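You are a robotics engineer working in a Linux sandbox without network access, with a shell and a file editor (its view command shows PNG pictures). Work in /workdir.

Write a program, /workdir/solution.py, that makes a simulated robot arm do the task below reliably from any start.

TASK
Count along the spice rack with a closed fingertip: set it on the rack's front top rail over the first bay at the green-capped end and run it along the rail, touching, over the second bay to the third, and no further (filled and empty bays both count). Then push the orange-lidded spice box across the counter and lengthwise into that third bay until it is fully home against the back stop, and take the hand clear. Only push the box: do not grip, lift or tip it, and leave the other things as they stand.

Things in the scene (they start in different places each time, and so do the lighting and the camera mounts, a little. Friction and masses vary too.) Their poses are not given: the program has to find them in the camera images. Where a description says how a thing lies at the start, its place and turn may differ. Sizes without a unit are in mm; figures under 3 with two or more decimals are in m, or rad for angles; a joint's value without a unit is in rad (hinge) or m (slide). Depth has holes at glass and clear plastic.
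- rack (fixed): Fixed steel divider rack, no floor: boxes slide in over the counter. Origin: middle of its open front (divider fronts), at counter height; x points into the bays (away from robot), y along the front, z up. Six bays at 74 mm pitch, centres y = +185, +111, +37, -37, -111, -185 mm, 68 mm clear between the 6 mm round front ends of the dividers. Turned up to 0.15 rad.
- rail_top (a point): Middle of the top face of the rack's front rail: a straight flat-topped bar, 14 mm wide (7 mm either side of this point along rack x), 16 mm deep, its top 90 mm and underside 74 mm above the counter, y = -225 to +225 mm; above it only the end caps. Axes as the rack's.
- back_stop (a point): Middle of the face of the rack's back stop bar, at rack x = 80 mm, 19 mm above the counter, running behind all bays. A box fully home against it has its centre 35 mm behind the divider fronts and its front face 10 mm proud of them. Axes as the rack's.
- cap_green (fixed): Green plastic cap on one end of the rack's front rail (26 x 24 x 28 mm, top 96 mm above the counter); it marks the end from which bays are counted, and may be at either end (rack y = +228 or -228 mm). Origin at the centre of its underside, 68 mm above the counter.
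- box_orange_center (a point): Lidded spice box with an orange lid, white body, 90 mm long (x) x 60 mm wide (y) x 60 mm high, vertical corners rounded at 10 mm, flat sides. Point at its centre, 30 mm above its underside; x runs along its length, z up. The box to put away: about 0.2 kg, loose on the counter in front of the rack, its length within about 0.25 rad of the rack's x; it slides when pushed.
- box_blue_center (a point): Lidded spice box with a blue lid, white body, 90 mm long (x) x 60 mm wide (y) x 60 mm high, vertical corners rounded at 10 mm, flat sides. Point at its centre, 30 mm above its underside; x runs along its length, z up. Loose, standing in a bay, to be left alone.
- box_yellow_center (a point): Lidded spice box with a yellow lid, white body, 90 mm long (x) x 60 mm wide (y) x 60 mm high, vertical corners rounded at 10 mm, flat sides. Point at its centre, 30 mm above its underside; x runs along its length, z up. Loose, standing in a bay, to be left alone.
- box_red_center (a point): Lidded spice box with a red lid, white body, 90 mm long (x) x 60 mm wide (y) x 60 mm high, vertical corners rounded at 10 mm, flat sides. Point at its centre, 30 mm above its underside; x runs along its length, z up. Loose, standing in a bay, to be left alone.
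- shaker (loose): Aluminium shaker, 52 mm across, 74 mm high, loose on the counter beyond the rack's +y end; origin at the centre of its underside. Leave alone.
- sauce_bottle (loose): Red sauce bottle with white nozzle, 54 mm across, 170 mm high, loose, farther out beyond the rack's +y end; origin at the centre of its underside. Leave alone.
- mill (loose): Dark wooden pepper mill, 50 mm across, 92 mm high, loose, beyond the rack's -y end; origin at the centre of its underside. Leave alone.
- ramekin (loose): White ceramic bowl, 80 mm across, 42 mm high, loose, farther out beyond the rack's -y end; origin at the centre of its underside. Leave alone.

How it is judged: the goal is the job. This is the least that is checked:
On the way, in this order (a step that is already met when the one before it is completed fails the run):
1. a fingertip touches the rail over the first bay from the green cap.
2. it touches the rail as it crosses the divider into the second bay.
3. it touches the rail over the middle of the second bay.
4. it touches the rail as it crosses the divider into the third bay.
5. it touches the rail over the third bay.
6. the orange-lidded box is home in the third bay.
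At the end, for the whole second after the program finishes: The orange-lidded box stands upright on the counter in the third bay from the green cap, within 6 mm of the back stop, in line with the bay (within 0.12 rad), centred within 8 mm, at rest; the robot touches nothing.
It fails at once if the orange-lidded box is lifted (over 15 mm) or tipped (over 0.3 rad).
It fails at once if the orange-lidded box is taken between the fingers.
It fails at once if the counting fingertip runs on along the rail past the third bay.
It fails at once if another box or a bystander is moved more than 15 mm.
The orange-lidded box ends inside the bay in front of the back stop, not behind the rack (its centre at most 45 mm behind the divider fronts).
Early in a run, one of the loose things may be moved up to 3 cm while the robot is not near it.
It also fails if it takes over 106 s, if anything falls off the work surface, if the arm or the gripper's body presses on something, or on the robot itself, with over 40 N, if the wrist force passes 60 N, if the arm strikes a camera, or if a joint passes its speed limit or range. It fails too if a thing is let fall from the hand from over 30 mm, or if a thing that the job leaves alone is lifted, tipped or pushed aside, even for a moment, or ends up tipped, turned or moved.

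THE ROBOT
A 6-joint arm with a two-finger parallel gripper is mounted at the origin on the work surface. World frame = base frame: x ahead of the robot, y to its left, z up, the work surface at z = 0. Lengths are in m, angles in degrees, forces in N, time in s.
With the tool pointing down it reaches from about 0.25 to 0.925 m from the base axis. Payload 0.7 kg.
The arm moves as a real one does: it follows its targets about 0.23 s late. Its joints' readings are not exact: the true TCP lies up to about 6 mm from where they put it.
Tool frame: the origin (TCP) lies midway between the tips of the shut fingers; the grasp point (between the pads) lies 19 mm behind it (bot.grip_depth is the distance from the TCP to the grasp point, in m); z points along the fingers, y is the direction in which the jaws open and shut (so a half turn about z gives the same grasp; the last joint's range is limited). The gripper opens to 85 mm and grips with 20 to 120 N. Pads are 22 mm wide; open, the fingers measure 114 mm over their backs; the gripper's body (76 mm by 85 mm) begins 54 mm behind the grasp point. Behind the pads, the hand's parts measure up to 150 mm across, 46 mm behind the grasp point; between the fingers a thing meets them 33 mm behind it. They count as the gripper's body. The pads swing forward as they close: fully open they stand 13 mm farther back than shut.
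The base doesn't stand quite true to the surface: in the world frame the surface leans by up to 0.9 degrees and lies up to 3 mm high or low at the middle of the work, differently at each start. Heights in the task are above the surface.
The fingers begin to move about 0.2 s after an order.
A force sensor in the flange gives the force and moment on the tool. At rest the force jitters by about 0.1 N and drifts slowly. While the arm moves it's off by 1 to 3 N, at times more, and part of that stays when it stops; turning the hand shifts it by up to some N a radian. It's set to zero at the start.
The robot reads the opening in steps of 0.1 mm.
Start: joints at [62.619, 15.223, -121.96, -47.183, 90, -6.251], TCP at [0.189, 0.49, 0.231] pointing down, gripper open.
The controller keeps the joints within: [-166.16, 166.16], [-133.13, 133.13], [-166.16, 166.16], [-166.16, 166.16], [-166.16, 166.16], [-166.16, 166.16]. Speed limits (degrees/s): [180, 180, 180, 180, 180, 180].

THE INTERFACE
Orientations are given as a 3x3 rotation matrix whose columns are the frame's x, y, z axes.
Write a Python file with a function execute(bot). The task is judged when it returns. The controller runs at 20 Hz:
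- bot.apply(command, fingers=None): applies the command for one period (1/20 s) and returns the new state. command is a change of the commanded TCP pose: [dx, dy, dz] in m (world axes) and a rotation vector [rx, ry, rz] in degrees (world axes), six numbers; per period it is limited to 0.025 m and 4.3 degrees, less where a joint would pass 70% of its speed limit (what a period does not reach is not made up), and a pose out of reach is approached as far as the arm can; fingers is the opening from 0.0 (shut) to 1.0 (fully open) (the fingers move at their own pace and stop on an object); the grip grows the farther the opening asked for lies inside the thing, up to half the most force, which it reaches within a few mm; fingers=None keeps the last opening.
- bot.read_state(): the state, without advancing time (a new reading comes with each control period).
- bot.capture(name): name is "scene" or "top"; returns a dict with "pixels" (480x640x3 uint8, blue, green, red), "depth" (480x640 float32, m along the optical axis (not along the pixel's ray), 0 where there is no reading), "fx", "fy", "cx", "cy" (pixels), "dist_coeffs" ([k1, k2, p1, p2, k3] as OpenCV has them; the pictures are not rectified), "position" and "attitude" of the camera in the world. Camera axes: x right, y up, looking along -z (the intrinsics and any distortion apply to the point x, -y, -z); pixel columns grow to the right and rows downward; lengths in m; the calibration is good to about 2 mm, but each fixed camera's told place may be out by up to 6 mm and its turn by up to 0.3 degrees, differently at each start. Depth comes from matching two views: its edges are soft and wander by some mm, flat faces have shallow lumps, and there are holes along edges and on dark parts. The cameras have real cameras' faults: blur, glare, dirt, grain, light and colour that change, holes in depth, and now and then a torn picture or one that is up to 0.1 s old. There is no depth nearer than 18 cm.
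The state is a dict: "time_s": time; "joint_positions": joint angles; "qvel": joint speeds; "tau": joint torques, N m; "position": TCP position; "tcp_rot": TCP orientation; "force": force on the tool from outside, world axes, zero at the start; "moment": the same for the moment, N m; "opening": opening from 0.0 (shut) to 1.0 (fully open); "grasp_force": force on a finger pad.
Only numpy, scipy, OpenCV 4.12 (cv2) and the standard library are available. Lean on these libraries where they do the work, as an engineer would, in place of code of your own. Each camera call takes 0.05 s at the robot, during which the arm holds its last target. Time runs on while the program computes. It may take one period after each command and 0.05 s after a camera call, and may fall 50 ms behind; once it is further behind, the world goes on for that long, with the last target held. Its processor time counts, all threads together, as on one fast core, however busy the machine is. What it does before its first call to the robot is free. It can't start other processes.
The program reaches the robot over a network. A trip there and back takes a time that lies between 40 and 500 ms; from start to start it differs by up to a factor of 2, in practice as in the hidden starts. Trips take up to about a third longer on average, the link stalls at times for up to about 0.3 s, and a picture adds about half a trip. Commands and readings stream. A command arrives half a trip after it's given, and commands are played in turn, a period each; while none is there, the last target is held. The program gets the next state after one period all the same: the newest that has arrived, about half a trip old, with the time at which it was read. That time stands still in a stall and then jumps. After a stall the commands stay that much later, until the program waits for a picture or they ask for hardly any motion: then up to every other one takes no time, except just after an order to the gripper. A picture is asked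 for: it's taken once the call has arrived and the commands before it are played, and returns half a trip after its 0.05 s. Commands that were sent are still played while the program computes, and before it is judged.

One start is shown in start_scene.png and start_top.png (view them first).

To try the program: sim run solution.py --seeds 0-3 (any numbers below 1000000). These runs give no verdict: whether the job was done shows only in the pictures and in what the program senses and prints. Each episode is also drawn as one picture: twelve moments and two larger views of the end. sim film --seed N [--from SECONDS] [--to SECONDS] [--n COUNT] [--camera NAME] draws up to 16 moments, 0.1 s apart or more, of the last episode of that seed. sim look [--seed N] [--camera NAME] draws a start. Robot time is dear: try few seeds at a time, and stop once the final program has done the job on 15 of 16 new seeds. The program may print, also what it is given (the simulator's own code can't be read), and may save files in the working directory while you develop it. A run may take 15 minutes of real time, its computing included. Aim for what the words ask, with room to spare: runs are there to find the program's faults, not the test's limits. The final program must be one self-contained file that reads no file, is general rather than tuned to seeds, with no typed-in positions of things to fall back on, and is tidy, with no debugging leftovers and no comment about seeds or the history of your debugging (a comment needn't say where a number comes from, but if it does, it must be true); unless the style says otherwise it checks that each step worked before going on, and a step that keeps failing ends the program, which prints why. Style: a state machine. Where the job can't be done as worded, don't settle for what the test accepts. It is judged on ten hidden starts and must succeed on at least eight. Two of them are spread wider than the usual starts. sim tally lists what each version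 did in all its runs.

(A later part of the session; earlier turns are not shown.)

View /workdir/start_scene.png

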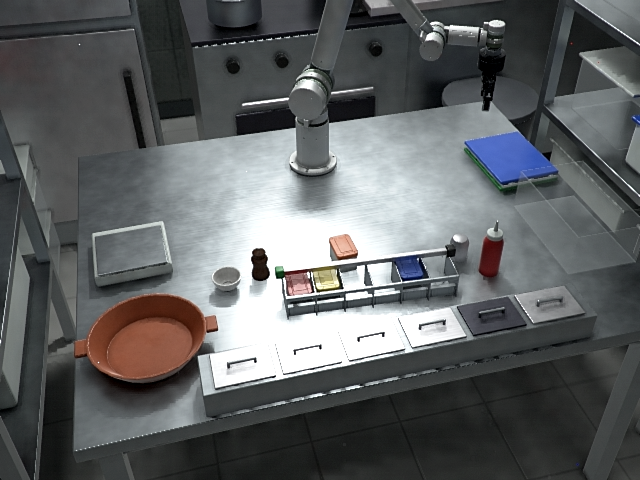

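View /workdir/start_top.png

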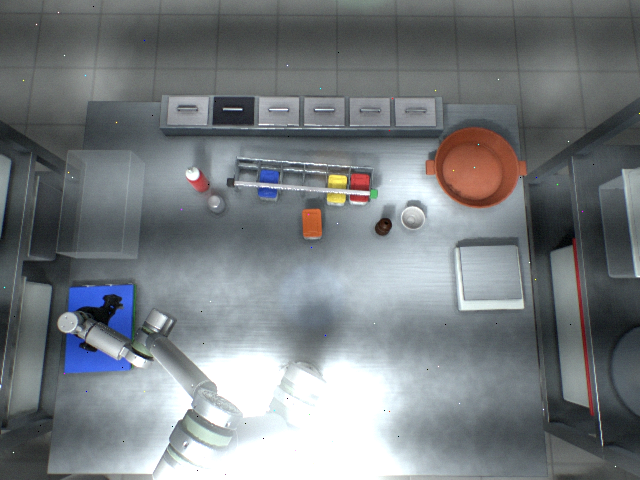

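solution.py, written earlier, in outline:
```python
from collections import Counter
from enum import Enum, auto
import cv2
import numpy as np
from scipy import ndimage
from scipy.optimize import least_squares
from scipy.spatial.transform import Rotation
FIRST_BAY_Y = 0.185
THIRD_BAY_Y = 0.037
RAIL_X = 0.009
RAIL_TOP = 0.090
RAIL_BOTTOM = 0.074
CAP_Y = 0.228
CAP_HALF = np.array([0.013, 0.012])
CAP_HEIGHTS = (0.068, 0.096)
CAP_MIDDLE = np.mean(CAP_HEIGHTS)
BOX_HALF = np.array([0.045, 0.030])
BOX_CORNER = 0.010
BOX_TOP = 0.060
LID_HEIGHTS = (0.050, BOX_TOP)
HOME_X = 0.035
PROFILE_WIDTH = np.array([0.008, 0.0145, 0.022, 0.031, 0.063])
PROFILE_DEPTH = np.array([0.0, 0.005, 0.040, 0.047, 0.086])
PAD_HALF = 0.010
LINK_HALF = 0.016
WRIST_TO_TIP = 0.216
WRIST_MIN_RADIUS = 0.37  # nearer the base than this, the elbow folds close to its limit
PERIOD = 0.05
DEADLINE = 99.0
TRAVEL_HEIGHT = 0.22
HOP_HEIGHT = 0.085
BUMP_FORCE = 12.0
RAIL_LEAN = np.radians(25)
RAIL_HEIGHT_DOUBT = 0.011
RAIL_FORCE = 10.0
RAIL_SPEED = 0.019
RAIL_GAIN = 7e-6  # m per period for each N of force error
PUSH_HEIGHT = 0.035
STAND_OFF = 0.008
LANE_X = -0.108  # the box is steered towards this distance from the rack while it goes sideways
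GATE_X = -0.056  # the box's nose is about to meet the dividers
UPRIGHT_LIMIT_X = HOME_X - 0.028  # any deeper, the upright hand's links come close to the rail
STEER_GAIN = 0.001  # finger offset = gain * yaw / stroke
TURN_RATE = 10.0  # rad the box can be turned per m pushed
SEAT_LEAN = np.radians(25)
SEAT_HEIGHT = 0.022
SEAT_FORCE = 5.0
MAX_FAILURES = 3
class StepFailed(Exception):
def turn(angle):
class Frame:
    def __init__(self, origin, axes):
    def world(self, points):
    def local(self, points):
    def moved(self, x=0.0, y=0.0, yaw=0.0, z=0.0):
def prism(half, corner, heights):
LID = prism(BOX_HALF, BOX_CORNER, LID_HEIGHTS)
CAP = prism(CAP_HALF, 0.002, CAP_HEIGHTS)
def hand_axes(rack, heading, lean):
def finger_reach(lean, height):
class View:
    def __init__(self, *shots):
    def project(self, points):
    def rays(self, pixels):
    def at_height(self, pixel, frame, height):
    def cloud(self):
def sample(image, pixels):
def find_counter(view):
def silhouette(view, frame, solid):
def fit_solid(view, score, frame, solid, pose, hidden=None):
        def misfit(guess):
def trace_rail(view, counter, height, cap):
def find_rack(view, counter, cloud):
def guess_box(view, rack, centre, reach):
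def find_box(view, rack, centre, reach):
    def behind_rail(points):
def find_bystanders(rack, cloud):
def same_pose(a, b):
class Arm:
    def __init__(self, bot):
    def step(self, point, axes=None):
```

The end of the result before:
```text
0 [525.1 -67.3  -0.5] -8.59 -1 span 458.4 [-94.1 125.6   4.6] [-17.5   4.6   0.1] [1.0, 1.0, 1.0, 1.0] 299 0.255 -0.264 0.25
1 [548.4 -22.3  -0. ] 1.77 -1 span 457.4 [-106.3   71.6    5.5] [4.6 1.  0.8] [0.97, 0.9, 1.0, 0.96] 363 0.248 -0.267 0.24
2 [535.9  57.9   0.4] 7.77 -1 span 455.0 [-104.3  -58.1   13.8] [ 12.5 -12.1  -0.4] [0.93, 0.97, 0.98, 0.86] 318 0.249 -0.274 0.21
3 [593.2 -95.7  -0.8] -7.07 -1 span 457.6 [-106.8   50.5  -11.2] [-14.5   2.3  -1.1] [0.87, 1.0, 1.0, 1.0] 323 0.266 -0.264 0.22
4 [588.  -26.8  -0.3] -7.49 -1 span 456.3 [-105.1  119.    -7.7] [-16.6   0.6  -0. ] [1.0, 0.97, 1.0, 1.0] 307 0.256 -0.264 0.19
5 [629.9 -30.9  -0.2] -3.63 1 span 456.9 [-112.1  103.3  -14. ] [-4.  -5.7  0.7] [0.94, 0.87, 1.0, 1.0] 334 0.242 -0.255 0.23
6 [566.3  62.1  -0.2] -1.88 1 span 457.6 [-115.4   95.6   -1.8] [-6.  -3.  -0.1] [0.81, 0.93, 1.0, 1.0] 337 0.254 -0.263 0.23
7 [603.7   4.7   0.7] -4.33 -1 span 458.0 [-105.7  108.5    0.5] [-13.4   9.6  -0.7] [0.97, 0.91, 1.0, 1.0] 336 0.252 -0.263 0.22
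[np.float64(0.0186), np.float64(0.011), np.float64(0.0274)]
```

```bash
cd /workdir; cat > t5.py <<'E'
import pickle,numpy as np,solution as S
from solution import *
def draw(v,fr,solid,z=12,N=210):
    u,w=v.project(fr.world(solid.mean(0)))
    im=cv2.warpAffine((255*(np.dstack([v.blue,v.green,v.red])/255)**.7).astype(np.uint8),np.array([[z,0,N/2-z*u],[0,z,N/2-z*w]]),(N,N),flags=cv2.INTER_CUBIC)
    for q in v.project(fr.world(silhouette(v,fr,solid)[0])): cv2.circle(im,tuple(np.int32(np.round((q-[u,w])*z+N/2))),1,(255,0,255),-1)
    return im
if __name__=='__main__':
  of=S.fit_solid;ims=[]
  def f(v,sc,fr,so,*a):
    r=of(v,sc,fr,so,*a);ims.append(draw(v,fr.moved(*r[0]),so));return r
  S.fit_solid=f
  for k in range(8):
    d=pickle.load(open(f'data/c{k}.pkl','rb'))
    v=View(*d['top'][:3]);c,P=find_counter(v);r,e=find_rack(v,c,P)
    # independent check: lateral places of the three shelved lids and ridge lines of the dividers
    ys=np.arange(-.24,.24,.0005);g=np.dstack([*np.meshgrid(np.arange(.03,.06,.003),ys,indexing='ij')]);g=np.dstack([g,np.full(g.shape[:2],.058)]);px=v.project(r.world(g))
    ch=np.max([v.red,v.green,v.blue],0)-np.min([v.red,v.green,v.blue],0);p=sample(ch,px).mean(0);out=[]
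    for c0 in(.111,-.111,-.185):
        m=abs(ys-c0)<.037;w=(p[m]>.55*np.median(p[m]))*1.;out.append(round((w@ys[m]/w.sum()-c0)*1e3,1))
    print(k,out,np.mean(out).round(1))
  cv2.imwrite('v.png',np.vstack([np.hstack(ims[0::2]),np.hstack(ims[1::2])]))
E
python3 t5.py
```

View /workdir/v.png

```text
0 [np.float64(1.0), np.float64(-1.0), np.float64(-1.0)] -0.3
1 [np.float64(0.5), np.float64(-0.5), np.float64(-1.5)] -0.5
2 [np.float64(-0.5), np.float64(-1.0), np.float64(0.5)] -0.3
3 [np.float64(0.0), np.float64(-1.2), np.float64(-1.5)] -0.9
4 [np.float64(1.0), np.float64(-0.7), np.float64(0.8)] 0.4
5 [np.float64(0.3), np.float64(-0.2), np.float64(1.3)] 0.5
6 [np.float64(1.0), np.float64(0.3), np.float64(-1.5)] -0.1
7 [np.float64(0.3), np.float64(-1.0), np.float64(-0.2)] -0.3
```

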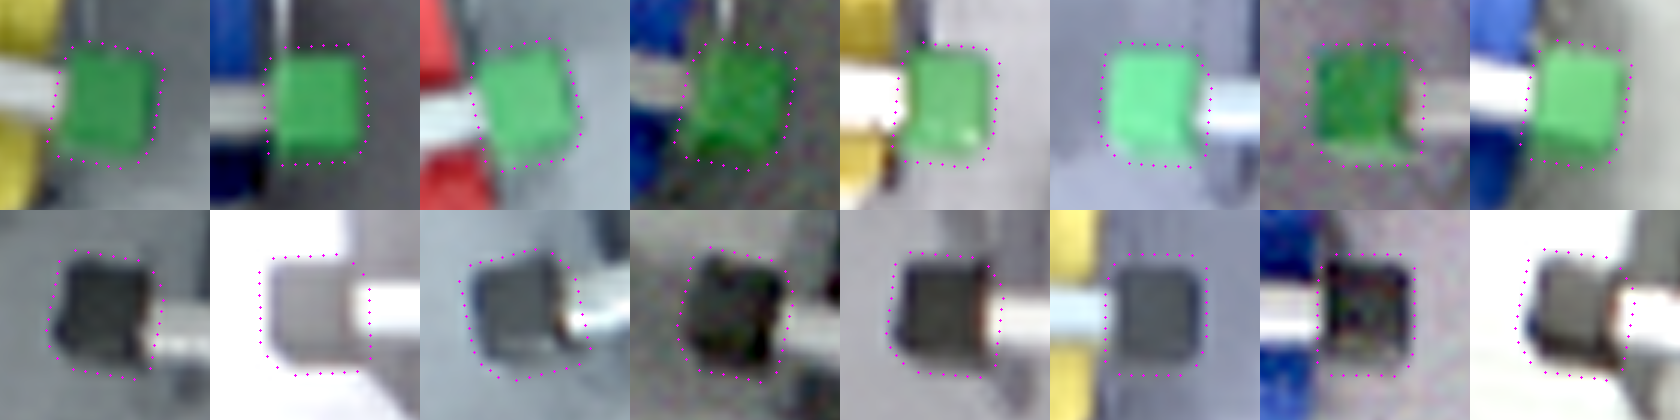

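```bash
cd /workdir; mkdir -p logs; cat > devtail.py <<'E'

import pickle as _pk
def execute(bot):
    np.set_printoptions(suppress=True,precision=1,linewidth=200)
    job=Job(bot);L=[];shots=[];tag=['']
    class B:
        def apply(s,c,fingers=None):
            st=bot.apply(c,fingers);L.append((tag[0],job.arm.point+c[:3],st));return st
        def capture(s,n):
            x=bot.capture(n);shots.append([tag[0],n,x['pixels'],None]);return x
        def read_state(s): return bot.read_state()
    job.bot=job.arm.bot=B();K=np.array([1e3,1e3,57.3])
    def rel(): return (job.rack_seen['top'].local(job.rack.origin)*1e3) if job.rack else None
    def wrap(n):
        f=getattr(job,n)
        def g():
            tag[0]=n;i=len(L)
            try:
                r=f()
                if n=='survey':
                    print('rack',job.rack.origin*1e3,round(np.degrees(np.arctan2(job.rack.axes[1,0],job.rack.axes[0,0])),1),'end',job.end,'scene',job.rack_seen['top'].local(job.rack_seen['scene'].origin)[:2]*1e3)
                    INJECT(job)
                return r
            finally:
                S=[l[2] for l in L[i:]] or [job.arm.state];F=np.array([s['force'] for s in S]);q=np.array([s['joint_positions'] for s in S])
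                x=''
                if n=='run_rail': fz=F[:,2]-job.force_zero[2];x=f'fz {fz[0]:.1f} {fz[10:].min():.1f}..{fz.max():.1f}'
                print(f"{n} t={job.arm.state['time_s']:.1f} F={np.linalg.norm(F,axis=1).max():.1f} j3,j4={q[:,2].min():.0f},{q[:,3].min():.0f} box",None if job.box is None else job.box*K,'cal',rel(),x)
        setattr(job,n,g)
    for n in 'survey touch_rail run_rail locate_box line_up approach_bay enter_bay seat inspect'.split(): wrap(n)
    st=job.stroke
    def stroke(h,l,d):
        try: st(h,l,d)
        finally: print(f"   h={h:.1f} l={l*1e3:.0f} d={d:.2f} off={((job.rack.local(job.arm.point)-job.box)[:2]@turn(h)[:,1])*1e3:.0f} lean={job.lean*57:.0f}",job.box*K,int(job.touching),f"m={MM[-1]:.2f}")
    job.stroke=stroke
    global fit_solid
    fs=fit_solid;MM=[]
    def fit_solid(v,sc,fr,so,*a):
        r=fs(v,sc,fr,so,*a);MM.append(r[1])
        if so is LID and tag[0]!='survey': shots[-1][3]=v.project(fr.moved(*r[0]).world(silhouette(v,fr.moved(*r[0]),so)[0]))
        return r
    job.run()
    if job.rack: _pk.dump((L,shots,job.rack.origin,job.rack.axes),open(f"/workdir/logs/r{job.rack_seen['top'].origin[0]*1e3:.0f}_{job.rack_seen['top'].origin[1]*1e3:.0f}.pkl",'wb'))
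def INJECT(job): pass
E
cat solution.py devtail.py > dev.py; sim run dev.py --seeds 0-2
```

```text
seed 0: ran (62.37 s, 0.38 s of it while the program computed)
  peaks (forces smoothed over 0.04 s; joint_speed as a share of its limit): {'wrist_N': 21.26, 'joint_speed': 0.64}
  printed:
    rack [522.8 -65.3  -0.4] -8.6 end -1 scene [-17.5   4.6]
    survey t=0.0 F=0.0 j3,j4=-122,-47 box [-94.1 125.6   4.6] cal [-2.6  1.6 -0. ] 
    touch_rail t=11.4 F=10.4 j3,j4=-143,-85 box [-94.1 125.6   4.6] cal [-2.6  1.6 -1.7] 
    run_rail t=20.2 F=26.7 j3,j4=-128,-85 box [-94.1 125.6   4.6] cal [-2.6  1.6 -1.7] fz 9.7 5.2..15.3
    locate_box t=21.8 F=23.7 j3,j4=-143,-75 box [-94.3 125.6   4.9] cal [-2.6  1.6 -1.7] 
       h=-1.6 l=25 d=-0.08 off=6 lean=0 [-96.2 114.2   2.2] 1 m=0.58
       h=-1.6 l=40 d=-0.08 off=6 lean=0 [-99.5  73.9  -0.9] 1 m=0.82
       h=-1.6 l=40 d=-0.08 off=1 lean=0 [-102.    33.1    0.1] 1 m=0.83
       h=-1.6 l=40 d=-0.09 off=1 lean=0 [-105.    -7.9    0.4] 1 m=0.84
       h=-1.6 l=29 d=-0.06 off=1 lean=0 [-106.4  -37.1   -0.2] 1 m=0.82
    line_up t=34.3 F=10.1 j3,j4=-148,-101 box [-106.4  -37.1   -0.2] cal [-2.6 -3.3 -1.7] 
       h=0.0 l=22 d=0.00 off=-2 lean=-5 [-92.8 -35.7  -1. ] 1 m=0.74
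       h=0.0 l=22 d=-0.06 off=1 lean=-1 [-70.4 -36.1   0.5] 1 m=0.62
       h=0.0 l=14 d=-0.06 off=0 lean=-1 [-56.  -36.4   1.3] 1 m=0.54
    approach_bay t=41.9 F=10.2 j3,j4=-157,-111 box [-56.  -36.4   1.3] cal [ 0.7 -3.3 -1.7] 
    enter_bay t=48.8 F=3.3 j3,j4=-149,-101 box [  7. -37.   0.] cal [ 0.7 -3.3 -1.7] 
    seat t=56.6 F=14.7 j3,j4=-148,-144 box [ 35. -37.   0.] cal [ 0.7 -3.3 -1.7] 
    inspect t=60.9 F=22.9 j3,j4=-152,-140 box [ 38.6 -37.2   0.3] cal [ 0.7 -3.3 -1.7] 
    Done: the orange-lidded box is home in the third bay.
seed 1: ran (72.04 s, 0.46 s of it while the program computed)
  peaks (forces smoothed over 0.04 s; joint_speed as a share of its limit): {'wrist_N': 19.24, 'joint_speed': 0.63}
  printed:
    rack [538.3  54.    0.3] 7.8 end -1 scene [ 12.5 -12.1]
    survey t=0.0 F=0.0 j3,j4=-122,-47 box [-104.3  -58.1   13.8] cal [ 1.9 -4.2  0. ] 
    touch_rail t=12.5 F=17.1 j3,j4=-136,-83 box [-104.3  -58.1   13.8] cal [ 1.9 -4.2 -4.9] 
    run_rail t=21.3 F=19.0 j3,j4=-125,-83 box [-104.3  -58.1   13.8] cal [ 1.9 -4.2 -4.9] fz 10.3 6.0..12.9
    locate_box t=23.0 F=18.4 j3,j4=-139,-75 box [-104.7  -58.    13.6] cal [ 1.9 -4.2 -4.9] 
       h=1.6 l=21 d=0.07 off=14 lean=0 [-100.8  -45.4    7.4] 1 m=0.80
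       h=1.6 l=9 d=0.14 off=9 lean=0 [-99.4 -37.6   6. ] 1 m=0.75
       h=1.6 l=4 d=0.17 off=5 lean=0 [-98.7 -34.6   5.9] 1 m=0.72
       h=1.6 l=2 d=0.19 off=6 lean=0 [-97.7 -31.9   5.7] 1 m=0.72
       h=-1.6 l=6 d=-0.20 off=17 lean=0 [-100.2  -32.4    5.9] 0 m=1.00
       h=-1.6 l=5 d=-0.16 off=16 lean=0 [-100.   -31.7    5.7] 0 m=0.89
       h=-1.6 l=6 d=-0.16 off=15 lean=0 [-100.2  -32.2    6.2] 0 m=1.00
       h=-1.6 l=6 d=-0.16 off=16 lean=0 [-102.   -37.8    5.1] 1 m=0.98
       h=-1.6 l=2 d=-0.12 off=11 lean=0 [-102.1  -38.5    4.5] 1 m=1.00
       h=-1.6 l=1 d=-0.12 off=12 lean=0 [-103.1  -40.9    4.5] 1 m=0.98
       h=1.6 l=4 d=0.10 off=4 lean=0 [-103.1  -41.3    3.1] 0 m=0.80
       h=1.6 l=4 d=0.10 off=4 lean=0 [-102.9  -41.2    2.9] 0 m=0.77
       h=1.6 l=4 d=0.10 off=5 lean=0 [-102.4  -41.1    2.4] 0 m=0.74
       h=1.6 l=4 d=0.11 off=2 lean=0 [-101.2  -38.     2.4] 1 m=0.70
    line_up t=44.3 F=6.0 j3,j4=-144,-96 box [-101.2  -38.     2.4] cal [ 1.9 -1.8 -4.9] 
       h=0.0 l=22 d=0.05 off=2 lean=-0 [-88.1 -39.8  -0.4] 1 m=0.67
       h=0.0 l=22 d=0.12 off=-3 lean=-0 [-66.7 -39.6  -2.6] 1 m=0.58
       h=0.0 l=11 d=0.12 off=-6 lean=-0 [-56.5 -39.9  -1.8] 1 m=0.51
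    approach_bay t=52.4 F=5.3 j3,j4=-156,-111 box [-56.5 -39.9  -1.8] cal [ 6.7 -1.8 -4.9] 
    enter_bay t=59.3 F=2.9 j3,j4=-146,-98 box [  7. -37.   0.] cal [ 6.7 -1.8 -4.9] 
    seat t=66.5 F=14.7 j3,j4=-145,-141 box [ 35. -37.   0.] cal [ 6.7 -1.8 -4.9] 
    inspect t=70.6 F=20.3 j3,j4=-147,-137 box [ 38.3 -35.7  -1.2] cal [ 6.7 -1.8 -4.9] 
    Done: the orange-lidded box is home in the third bay.
seed 2: ran (62.98 s, 0.4 s of it while the program computed)
  peaks (forces smoothed over 0.04 s; joint_speed as a share of its limit): {'wrist_N': 22.6, 'joint_speed': 0.62}
  printed:
    rack [591.1 -94.7  -0.8] -7.1 end -1 scene [-14.5   2.3]
    survey t=0.0 F=0.0 j3,j4=-122,-47 box [-106.8   50.5  -11.2] cal [-2.2  0.8  0. ] 
    touch_rail t=13.4 F=14.4 j3,j4=-140,-77 box [-106.8   50.5  -11.2] cal [-2.2  0.8 -5. ] 
    run_rail t=22.2 F=20.0 j3,j4=-116,-77 box [-106.8   50.5  -11.2] cal [-2.2  0.8 -5. ] fz 10.0 4.7..12.8
    locate_box t=24.0 F=19.6 j3,j4=-131,-70 box [-107.    50.3  -12.5] cal [-2.2  0.8 -5. ] 
       h=-1.6 l=25 d=-0.01 off=-11 lean=0 [-104.1   41.1  -10.2] 1 m=0.85
       h=-1.6 l=25 d=-0.05 off=-9 lean=0 [-101.9   17.    -2.7] 1 m=0.84
       h=-1.6 l=40 d=-0.11 off=1 lean=0 [-105.3  -23.3   -0.4] 1 m=0.74
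       h=-1.6 l=14 d=-0.05 off=1 lean=0 [-106.   -37.2    0.3] 1 m=0.78
    line_up t=34.4 F=3.4 j3,j4=-137,-91 box [-106.   -37.2    0.3] cal [-2.2 -7.3 -5. ] 
       h=0.0 l=22 d=0.01 off=-2 lean=-0 [-88.4 -35.4   0.3] 1 m=0.71
       h=0.0 l=22 d=-0.07 off=3 lean=-0 [-65.7 -36.9  -0. ] 1 m=0.57
       h=0.0 l=10 d=-0.00 off=4 lean=-0 [-57.  -37.3  -0.7] 1 m=0.56
    approach_bay t=42.2 F=3.1 j3,j4=-147,-101 box [-57.  -37.3  -0.7] cal [-2.5 -7.3 -5. ] 
    enter_bay t=49.1 F=1.8 j3,j4=-138,-91 box [  7. -37.   0.] cal [-2.5 -7.3 -5. ] 
    seat t=56.9 F=15.2 j3,j4=-137,-132 box [ 35. -37.   0.] cal [-2.5 -7.3 -5. ] 
    inspect t=61.5 F=23.5 j3,j4=-149,-129 box [ 38.3 -36.9   0.3] cal [-2.5 -7.3 -5. ] 
    Done: the orange-lidded box is home in the third bay.
seed 0 drawn, picture: /workdir/pics/film_13_0.png
seed 1 drawn, picture: /workdir/pics/film_13_1.png
seed 2 drawn, picture: /workdir/pics/film_13_2.png
3 run
```

View /workdir/pics/film_13_0.png

```bash
cd /workdir; ls logs; cat > an6.py <<'E'
import pickle,sys,numpy as np,cv2
from solution import Frame
np.set_printoptions(suppress=True,precision=1,linewidth=200)
L,shots,o,ax=pickle.load(open(sys.argv[1],'rb'));r=Frame(o,ax)
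t0,t1,k=float(sys.argv[2]),float(sys.argv[3]),int(sys.argv[4])
for t,p,s in L[::k]:
    if t0<=s['time_s']<=t1: print(t,round(s['time_s'],2),r.local(p)*1e3,r.local(s['position'])*1e3,s['force']@ax,round(s['grasp_force'],2))
ims=[]
for t,n,px,out in shots:
    if out is None: continue
    u,w=out.mean(0);z=5;N=240
    im=cv2.warpAffine(px,np.array([[z,0,N/2-z*u],[0,z,N/2-z*w]]),(N,N),flags=cv2.INTER_CUBIC)
    for q in out: cv2.circle(im,tuple(np.int32(np.round((q-[u,w])*z+N/2))),1,(255,0,0),-1)
    ims.append(im)
while len(ims)%7: ims.append(ims[0]*0)
cv2.imwrite('v.png',np.vstack([np.hstack(ims[i:i+7]) for i in range(0,len(ims),7)]))
E
python3 an6.py logs/r525*.pkl 10.5 14 3; python3 an6.py logs/r525*.pkl 19.5 27 3;python3 an6.py logs/r525*.pkl 34 38 3; python3 an6.py logs/r525*.pkl 55 58.5 2; python3 an6.py logs/r536*.pkl 0 0 2
```

View /workdir/v.png

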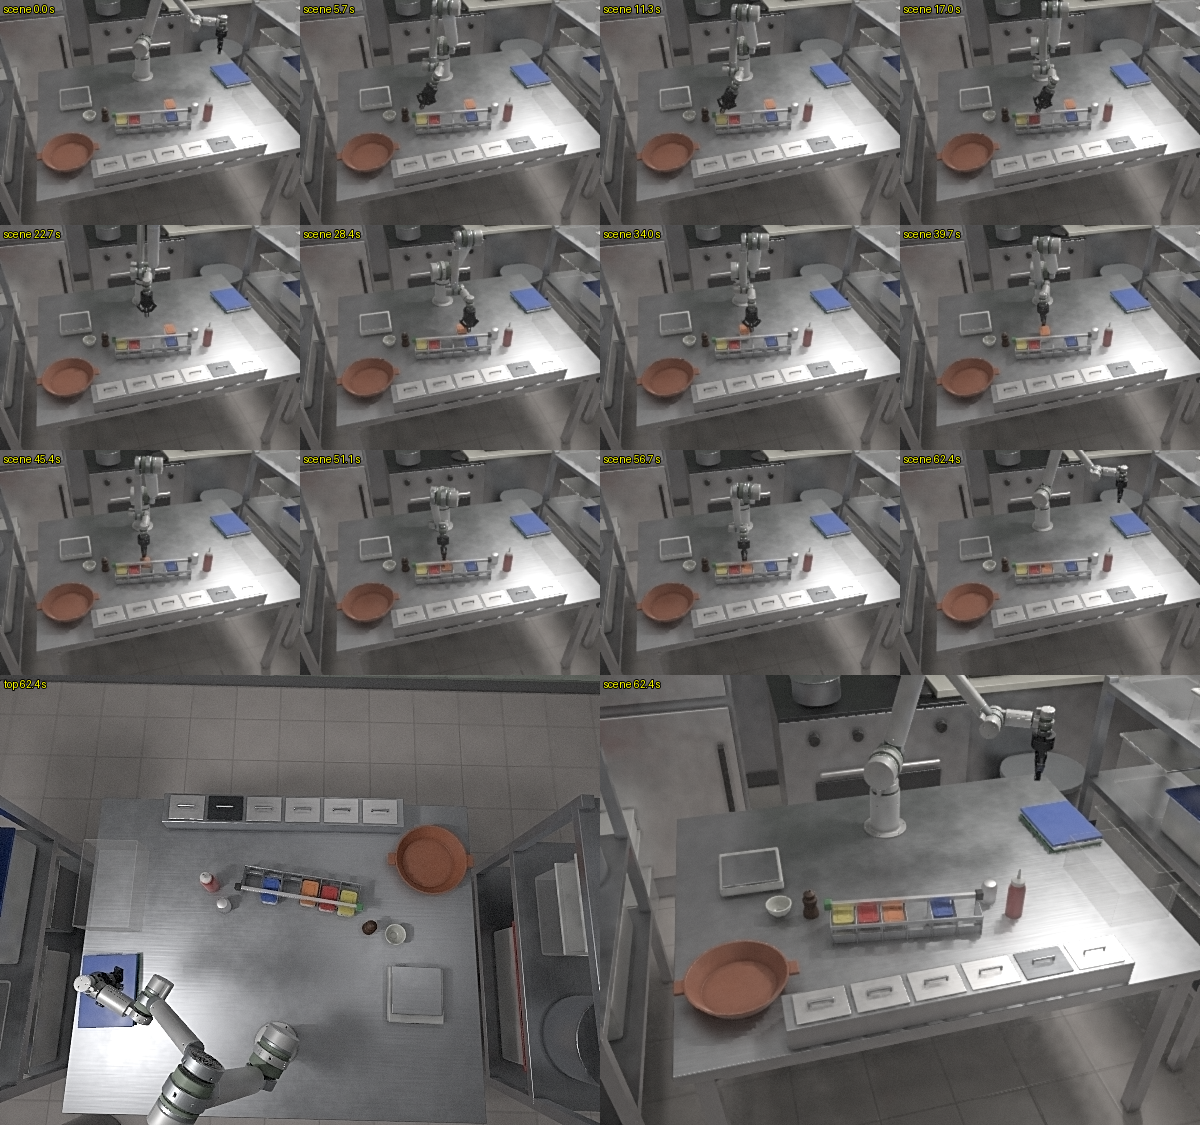

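```text
r525_-67.pkl
r536_58.pkl
r593_-96.pkl
touch_rail 10.61 [   5.7 -180.1   92.9] [   5.8 -179.7   94.5] [ 7.  -6.7 -0.2] 0.0
touch_rail 10.76 [   5.7 -180.1   92.4] [   5.8 -179.7   94.1] [ 6.8 -6.8  0.1] 0.0
touch_rail 10.91 [   5.7 -180.1   92. ] [   5.8 -179.7   93.7] [ 6.7 -6.1  1.1] 0.53
touch_rail 11.06 [   5.7 -180.1   91.8] [   5.9 -179.7   93.5] [ 4.  -4.7  4.8] 2.52
touch_rail 11.21 [   5.7 -180.1   91.8] [   6.  -179.7   93.4] [ 2.1 -3.2  7.8] 4.07
touch_rail 11.36 [   5.7 -180.1   91.8] [   6.  -179.7   93.4] [ 1.1 -2.7  9.1] 4.72
run_rail 11.51 [   5.7 -179.5   91.8] [   6.  -179.7   93.4] [ 1.1 -2.6  9.3] 4.85
run_rail 11.66 [   5.7 -178.    91.8] [   6.  -179.7   93.4] [ 1.1 -2.7  9.5] 4.87
run_rail 11.81 [   5.7 -175.6   91.8] [   6.  -179.6   93.4] [ 1.3 -4.7  8.8] 4.62
run_rail 11.96 [   5.7 -172.7   91.8] [   5.9 -179.4   93.4] [ 2.8 -9.9  6.1] 3.3
run_rail 12.11 [   5.7 -169.9   91.7] [   6.4 -178.1   93.5] [  5.5 -11.3   5.3] 2.78
run_rail 12.26 [   5.7 -167.    91.6] [   6.9 -175.8   93.5] [  5.9 -11.6   5.7] 3.11
run_rail 12.41 [   5.7 -164.2   91.5] [   7.2 -173.6   93.4] [  5.3 -13.4   7.2] 3.91
run_rail 12.56 [   5.7 -161.3   91.5] [   7.4 -171.5   93.3] [  5.9 -15.4   9.6] 5.05
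run_rail 12.71 [   5.7 -158.5   91.5] [   7.6 -169.5   93.3] [  5.9 -18.   12.1] 6.23
run_rail 12.86 [   5.7 -155.6   91.6] [   7.8 -167.2   93.2] [  6.3 -18.7  12.5] 6.53
run_rail 13.01 [   5.7 -152.8   91.7] [   8.  -164.2   93.3] [  7.1 -18.8  12.6] 6.41
run_rail 13.16 [   5.7 -149.9   91.7] [   8.  -161.3   93.3] [  6.9 -18.4  12.4] 6.37
run_rail 13.31 [   5.7 -147.1   91.8] [   8.  -158.4   93.3] [  6.8 -18.6  12. ] 6.31
run_rail 13.46 [   5.7 -144.2   91.8] [   8.  -155.5   93.3] [  6.3 -17.9  12.2] 6.26
run_rail 13.61 [   5.7 -141.4   91.9] [   8.  -152.6   93.3] [  6.9 -18.1  12. ] 6.22
run_rail 13.76 [   5.7 -138.5   91.9] [   8.  -149.7   93.3] [  7.2 -18.1  11.7] 6.19
run_rail 13.91 [   5.7 -135.7   92. ] [   8.  -146.8   93.3] [  6.6 -17.9  12.2] 6.16
run_rail 19.61 [  5.7 -32.1  94.1] [  4.9 -39.3  93.5] [  7.3 -19.   13.4] 6.99
run_rail 19.76 [  5.7 -32.1  94.2] [  4.9 -37.6  93.5] [  7.1 -19.2  13.2] 6.84
run_rail 19.91 [  5.7 -32.1  94.2] [  4.8 -36.6  93.6] [  7.2 -19.   12.9] 6.65
run_rail 20.06 [  5.7 -32.1  94.2] [  4.8 -36.2  93.6] [  7.4 -18.8  12.9] 6.57
locate_box 20.21 [  5.7 -32.1  95.6] [  4.8 -36.2  93.6] [  7.2 -18.5  12.7] 6.56
locate_box 20.36 [  5.7 -32.1 109.8] [  4.8 -36.2  93.6] [  7.2 -18.5  12.8] 6.55
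locate_box 20.51 [  5.7 -32.1 120. ] [  4.3 -35.1  93.8] [  9.6 -12.1   5.5] 3.14
locate_box 20.66 [ -8.1 -32.1 123.5] [  1.8 -32.3  99.5] [ 7.1 -6.5 -1.9] 0.0
locate_box 20.81 [-40.4 -32.1 131.8] [  4.2 -31.3 113.7] [ 6.5 -6.9 -0.4] 0.0
locate_box 20.96 [-77.2 -32.1 141.3] [ -1.2 -27.9 121.7] [ 8.5 -6.1 -0.3] 0.0
locate_box 21.11 [-104.8  -32.1  148.3] [-25.9 -28.1 128.1] [ 8.5 -5.7 -0. ] 0.0
locate_box 21.26 [-111.3  -32.1  150. ] [-58.7 -29.4 137. ] [ 8.1 -6.  -0.1] 0.0
locate_box 21.41 [-111.3  -32.1  150. ] [-87.8 -30.4 145.8] [ 6.4 -5.1  0.2] 0.0
locate_box 21.56 [-111.3  -32.1  150. ] [-102.5  -30.5  150.8] [ 6.7 -6.  -0.5] 0.0
line_up 22.32 [-110.4  -21.8  150. ] [-111.2  -31.8  150.5] [ 7.1 -5.6  0.2] 0.0
line_up 22.47 [-108.     5.1  150. ] [-111.2  -31.8  150.5] [ 7.1 -5.7 -0.1] 0.0
line_up 22.62 [-104.7   42.8  150. ] [-111.1  -27.4  150.4] [ 6.4 -7.2  0.2] 0.0
line_up 22.77 [-100.9   85.4  150. ] [-111.2   -6.7  149.8] [ 6.3 -6.8  0.6] 0.0
line_up 22.92 [-97.2 127.  150. ] [-108.2   25.1  151.2] [ 6.5 -6.5  0.8] 0.0
line_up 23.07 [-94.1 161.8 150. ] [-104.    63.9  151.9] [ 6.2 -6.4  1.1] 0.0
line_up 23.22 [-92.1 183.8 150. ] [-100.1  104.7  152. ] [ 6.8 -6.1  0.3] 0.0
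line_up 23.37 [-91.7 188.5 149.6] [-96.9 141.6 152. ] [ 7.1 -5.3  0.5] 0.0
line_up 23.52 [-91.7 188.5 144. ] [-94.9 169.  152. ] [ 6.7 -5.  -0.1] 0.0
line_up 23.67 [-91.7 188.5 133.1] [-93.  182.7 151.3] [ 6.2 -6.   0.3] 0.0
line_up 23.82 [-91.7 188.5 118.4] [-92.7 186.6 146.5] [ 7.1 -6.1  0.1] 0.0
line_up 23.97 [-91.7 188.5 101.4] [-89.2 188.8 139.5] [ 7.  -6.   0.3] 0.0
line_up 24.12 [-91.7 188.5  83.6] [-89.4 189.1 126.2] [ 7.  -5.4  0.7] 0.0
line_up 24.27 [-91.7 188.5  66.6] [-89.3 189.2 110.4] [ 7.2 -6.   0.6] 0.0
line_up 24.42 [-91.7 188.5  51.9] [-89.3 189.2  93.1] [ 6.8 -6.1  0.8] 0.0
line_up 24.57 [-91.7 188.5  41. ] [-89.4 189.2  75.8] [ 7.3 -5.5  0.9] 0.0
line_up 24.72 [-91.7 188.5  35.4] [-89.6 189.2  60.1] [ 6.1 -6.4 -0. ] 0.0
line_up 24.87 [-91.7 187.7  35. ] [-90.2 189.   47.3] [ 6.7 -5.9 -0.1] 0.0
line_up 25.02 [-92.  183.7  35. ] [-91.1 188.9  39.2] [ 7.1 -6.2  0. ] 0.0
line_up 25.17 [-92.3 177.8  35. ] [-91.6 188.7  36.5] [ 7.1 -5.8 -0. ] 0.0
line_up 25.32 [-92.7 171.2  35. ] [-92.6 187.9  36. ] [ 6.8 -5.4  0.3] 0.0
line_up 25.47 [-93.1 165.3  35. ] [-92.8 182.6  35.8] [ 7.1 -5.4  0.1] 0.0
line_up 25.62 [-93.3 161.4  35. ] [-92.7 175.4  35.6] [ 7.3 -5.8 -0. ] 0.0
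line_up 25.77 [-93.4 160.5  35. ] [-92.8 168.8  35.6] [ 7.  -5.4  0.8] 0.16
line_up 25.92 [-93.4 160.5  35. ] [-93.  163.9  35.6] [ 7.1 -5.   0.3] 0.28
line_up 26.07 [-93.4 160.5  35. ] [-93.1 161.7  35.6] [ 7.2 -5.1  1.2] 0.31
line_up 26.49 [-93.5 159.2  35. ] [-93.3 161.   35.5] [ 7.2 -5.   0.9] 0.34
line_up 26.64 [-93.8 155.5  35. ] [-93.3 160.9  35.5] [ 7.2 -5.2  0.6] 0.34
line_up 26.79 [-94.2 150.2  35. ] [-93.4 160.   35.5] [ 7.  -5.1  0.4] 0.34
line_up 26.94 [-94.7 143.9  35. ] [-93.6 157.2  35.5] [ 6.9 -4.6  0.5] 0.34
line_up 34.07 [-109.1   11.5   35. ] [-109.    12.6   35.5] [ 6.9 -5.4 -0.7] 0.22
approach_bay 34.49 [-109.1   16.5   35. ] [-109.1   11.9   35.5] [ 7.3 -5.  -0.4] 0.23
approach_bay 34.64 [-109.1   16.5   48. ] [-109.1   11.9   35.5] [ 7.2 -5.4 -0.3] 0.22
approach_bay 34.79 [-109.1   16.5   72. ] [-109.1   12.3   35.5] [ 7.2 -5.7  0.1] 0.0
approach_bay 34.94 [-109.1   16.5   85. ] [-110.9   14.5   40.8] [ 7.1 -5.8 -1.5] 0.0
approach_bay 35.09 [-110.5   15.5   85. ] [-112.2   15.4   59.2] [ 7.9 -6.3 -0.4] 0.0
approach_bay 35.24 [-114.4   12.7   85. ] [-112.2   15.6   75.9] [ 7.1 -6.3  0.9] 0.0
approach_bay 35.39 [-120.3    8.5   85. ] [-112.1   15.6   82.1] [ 7.3 -5.9 -0.2] 0.0
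approach_bay 35.54 [-127.7    3.2   85. ] [-112.1   15.5   84.4] [ 6.7 -5.5 -0.1] 0.0
approach_bay 35.69 [-136.1   -2.9   85. ] [-115.8   12.5   85.1] [ 7.  -4.1  0.1] 0.0
approach_bay 35.84 [-145.1   -9.4   85. ] [-122.4    7.7   85.1] [ 6.2 -2.7 -0.4] 0.0
approach_bay 35.99 [-154.2  -15.9   85. ] [-130.2    1.9   85.1] [ 5.8 -2.8  0.2] 0.0
approach_bay 36.14 [-162.9  -22.1   85. ] [-138.7   -4.3   85.1] [ 4.  -1.2 -0.2] 0.0
approach_bay 36.29 [-170.7  -27.7   85. ] [-147.6  -10.4   85.1] [ 3.2 -0.6 -0.4] 0.0
approach_bay 36.44 [-177.1  -32.4   85. ] [-156.3  -16.9   85.2] [ 1.9 -0.1 -0.1] 0.0
approach_bay 36.59 [-181.7  -35.7   85. ] [-164.4  -22.8   85.2] [ 0.9  0.7 -0.1] 0.0
approach_bay 36.74 [-184.   -37.3   85. ] [-171.7  -27.8   84.9] [-0.2  0.4 -0.5] 0.0
approach_bay 36.89 [-184.1  -37.4   81.8] [-177.8  -31.6   84.5] [-0.7  0.4  0.1] 0.0
approach_bay 37.04 [-184.1  -37.4   68.5] [-181.2  -33.9   84.4] [-1.1 -0.3 -0.3] 0.0
approach_bay 37.19 [-184.1  -37.4   51.5] [-181.4  -35.6   84.9] [-1.2 -0.2  0.9] 0.0
approach_bay 37.34 [-184.1  -37.4   38.2] [-181.7  -36.5   76.1] [-1.4  0.2  0.9] 0.0
approach_bay 37.49 [-183.9  -37.4   35. ] [-181.8  -36.7   61.3] [-1.9 -0.6  0. ] 0.0
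approach_bay 37.64 [-180.6  -37.4   35. ] [-182.4  -36.7   46.7] [-2.2 -0.2  0.1] 0.0
approach_bay 37.79 [-174.9  -37.4   35. ] [-182.9  -36.6   38.8] [-1.9 -0.   0.3] 0.0
approach_bay 37.94 [-168.4  -37.4   35. ] [-183.3  -36.5   36.9] [-2.4  0.3  0.7] 0.0
seat 55.02 [-21.3 -37.   22. ] [-24.2 -36.8  23.4] [-2.5  0.1 -1.3] 0.23
seat 55.12 [-20.8 -37.   22. ] [-23.7 -36.8  23.4] [-2.4 -0.  -1. ] 0.23
seat 55.22 [-20.3 -37.   22. ] [-23.3 -36.8  23.4] [-2.3  0.2 -1.4] 0.23
seat 55.32 [-19.8 -37.   22. ] [-22.7 -36.8  23.4] [-2.2  0.4 -1.1] 0.23
seat 55.42 [-19.3 -37.   22. ] [-22.2 -36.8  23.4] [-2.2  0.4 -1. ] 0.23
seat 55.52 [-18.8 -37.   22. ] [-21.7 -36.8  23.4] [-1.9  0.2 -1. ] 0.23
seat 55.62 [-18.3 -37.   22. ] [-21.2 -36.8  23.4] [-2.   0.2 -0.9] 0.23
seat 55.72 [-17.8 -37.   22. ] [-20.7 -36.8  23.4] [-2.2  0.  -0.7] 0.23
seat 55.82 [-17.3 -37.   22. ] [-20.2 -36.8  23.4] [-2.4 -0.1 -1.1] 0.23
seat 55.92 [-16.8 -37.   22. ] [-19.7 -36.8  23.4] [-2.2  0.1 -1.2] 0.23
seat 56.02 [-16.3 -37.   22. ] [-19.3 -36.8  23.4] [-2.3 -0.2 -1. ] 0.23
seat 56.12 [-15.8 -37.   22. ] [-18.7 -36.8  23.4] [-2.  -0.1 -1. ] 0.23
seat 56.22 [-15.3 -37.   22. ] [-18.2 -36.8  23.4] [-2.4 -0.2 -1.5] 0.23
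seat 56.32 [-14.8 -37.   22. ] [-17.8 -36.8  23.4] [-4.3 -0.3 -0.2] 1.28
seat 56.42 [-14.3 -37.   22. ] [-17.7 -36.9  23.4] [-7.6 -1.   1.8] 2.87
seat 56.52 [-14.3 -37.   22. ] [-17.6 -37.   23.4] [-10.5  -1.4   3.6] 4.47
seat 56.62 [-14.3 -37.   22. ] [-17.5 -37.1  23.4] [-13.5  -1.5   5.5] 6.01
inspect 56.72 [-18.7 -37.   22. ] [-17.5 -37.1  23.3] [-16.8  -1.4   7.3] 7.58
inspect 56.82 [-28.9 -37.   22. ] [-17.4 -37.2  23.3] [-19.9  -1.7   9.2] 9.03
inspect 56.92 [-40.2 -37.   22. ] [-17.4 -37.2  23.3] [-20.5  -1.8   9.3] 9.41
inspect 57.02 [-48.1 -37.   22. ] [-17.4 -37.2  23.4] [-18.9  -2.2   3. ] 8.72
inspect 57.12 [-49.3 -37.   23.4] [-18.2 -36.7  26.5] [-1.   0.2 -0.6] 0.0
inspect 57.22 [-49.3 -37.   34. ] [-25.7 -35.   27.2] [-1.3 -0.  -0.8] 0.0
inspect 57.32 [-49.3 -37.   52.9] [-34.8 -34.4  26.6] [-1.9 -0.  -0.2] 0.0
inspect 57.42 [-49.3 -37.   77.8] [-41.5 -34.4  26.3] [-1.3  0.3 -0.4] 0.0
inspect 57.52 [-49.3 -37.  106.2] [-46.5 -34.9  27.9] [-1.2 -0.2 -1. ] 0.0
inspect 57.62 [-49.3 -37.  135.8] [-48.6 -35.5  37.3] [-1.9 -0.2 -2.4] 0.0
inspect 57.72 [-49.3 -37.  164.2] [-48.7 -35.9  54.9] [-2.1 -0.  -1.9] 0.0
inspect 57.82 [-49.3 -37.  189.1] [-48.1 -36.1  78.2] [-1.4 -0.1 -0.7] 0.0
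inspect 57.92 [-49.3 -37.  208. ] [-47.4 -36.2 105.2] [-1.4 -0.1 -1.1] 0.0
inspect 58.02 [-49.3 -37.  218.6] [-48.1 -36.1 133.1] [-0.9  0.7 -0.2] 0.0
inspect 58.12 [-49.8 -36.2 220. ] [-49.9 -35.7 159.6] [-1.5  0.4 -0.4] 0.0
inspect 58.22 [-54.2 -29.8 220.1] [-49.9 -35.6 183.7] [-1.5 -0.3  0.2] 0.0
inspect 58.32 [-62.4 -17.6 220.3] [-50.2 -35.5 202.2] [-1.3  0.2  0.5] 0.0
inspect 58.42 [-74.2  -0.2 220.5] [-50.9 -35.3 213. ] [-1.   0.6  0.1] 0.0
```

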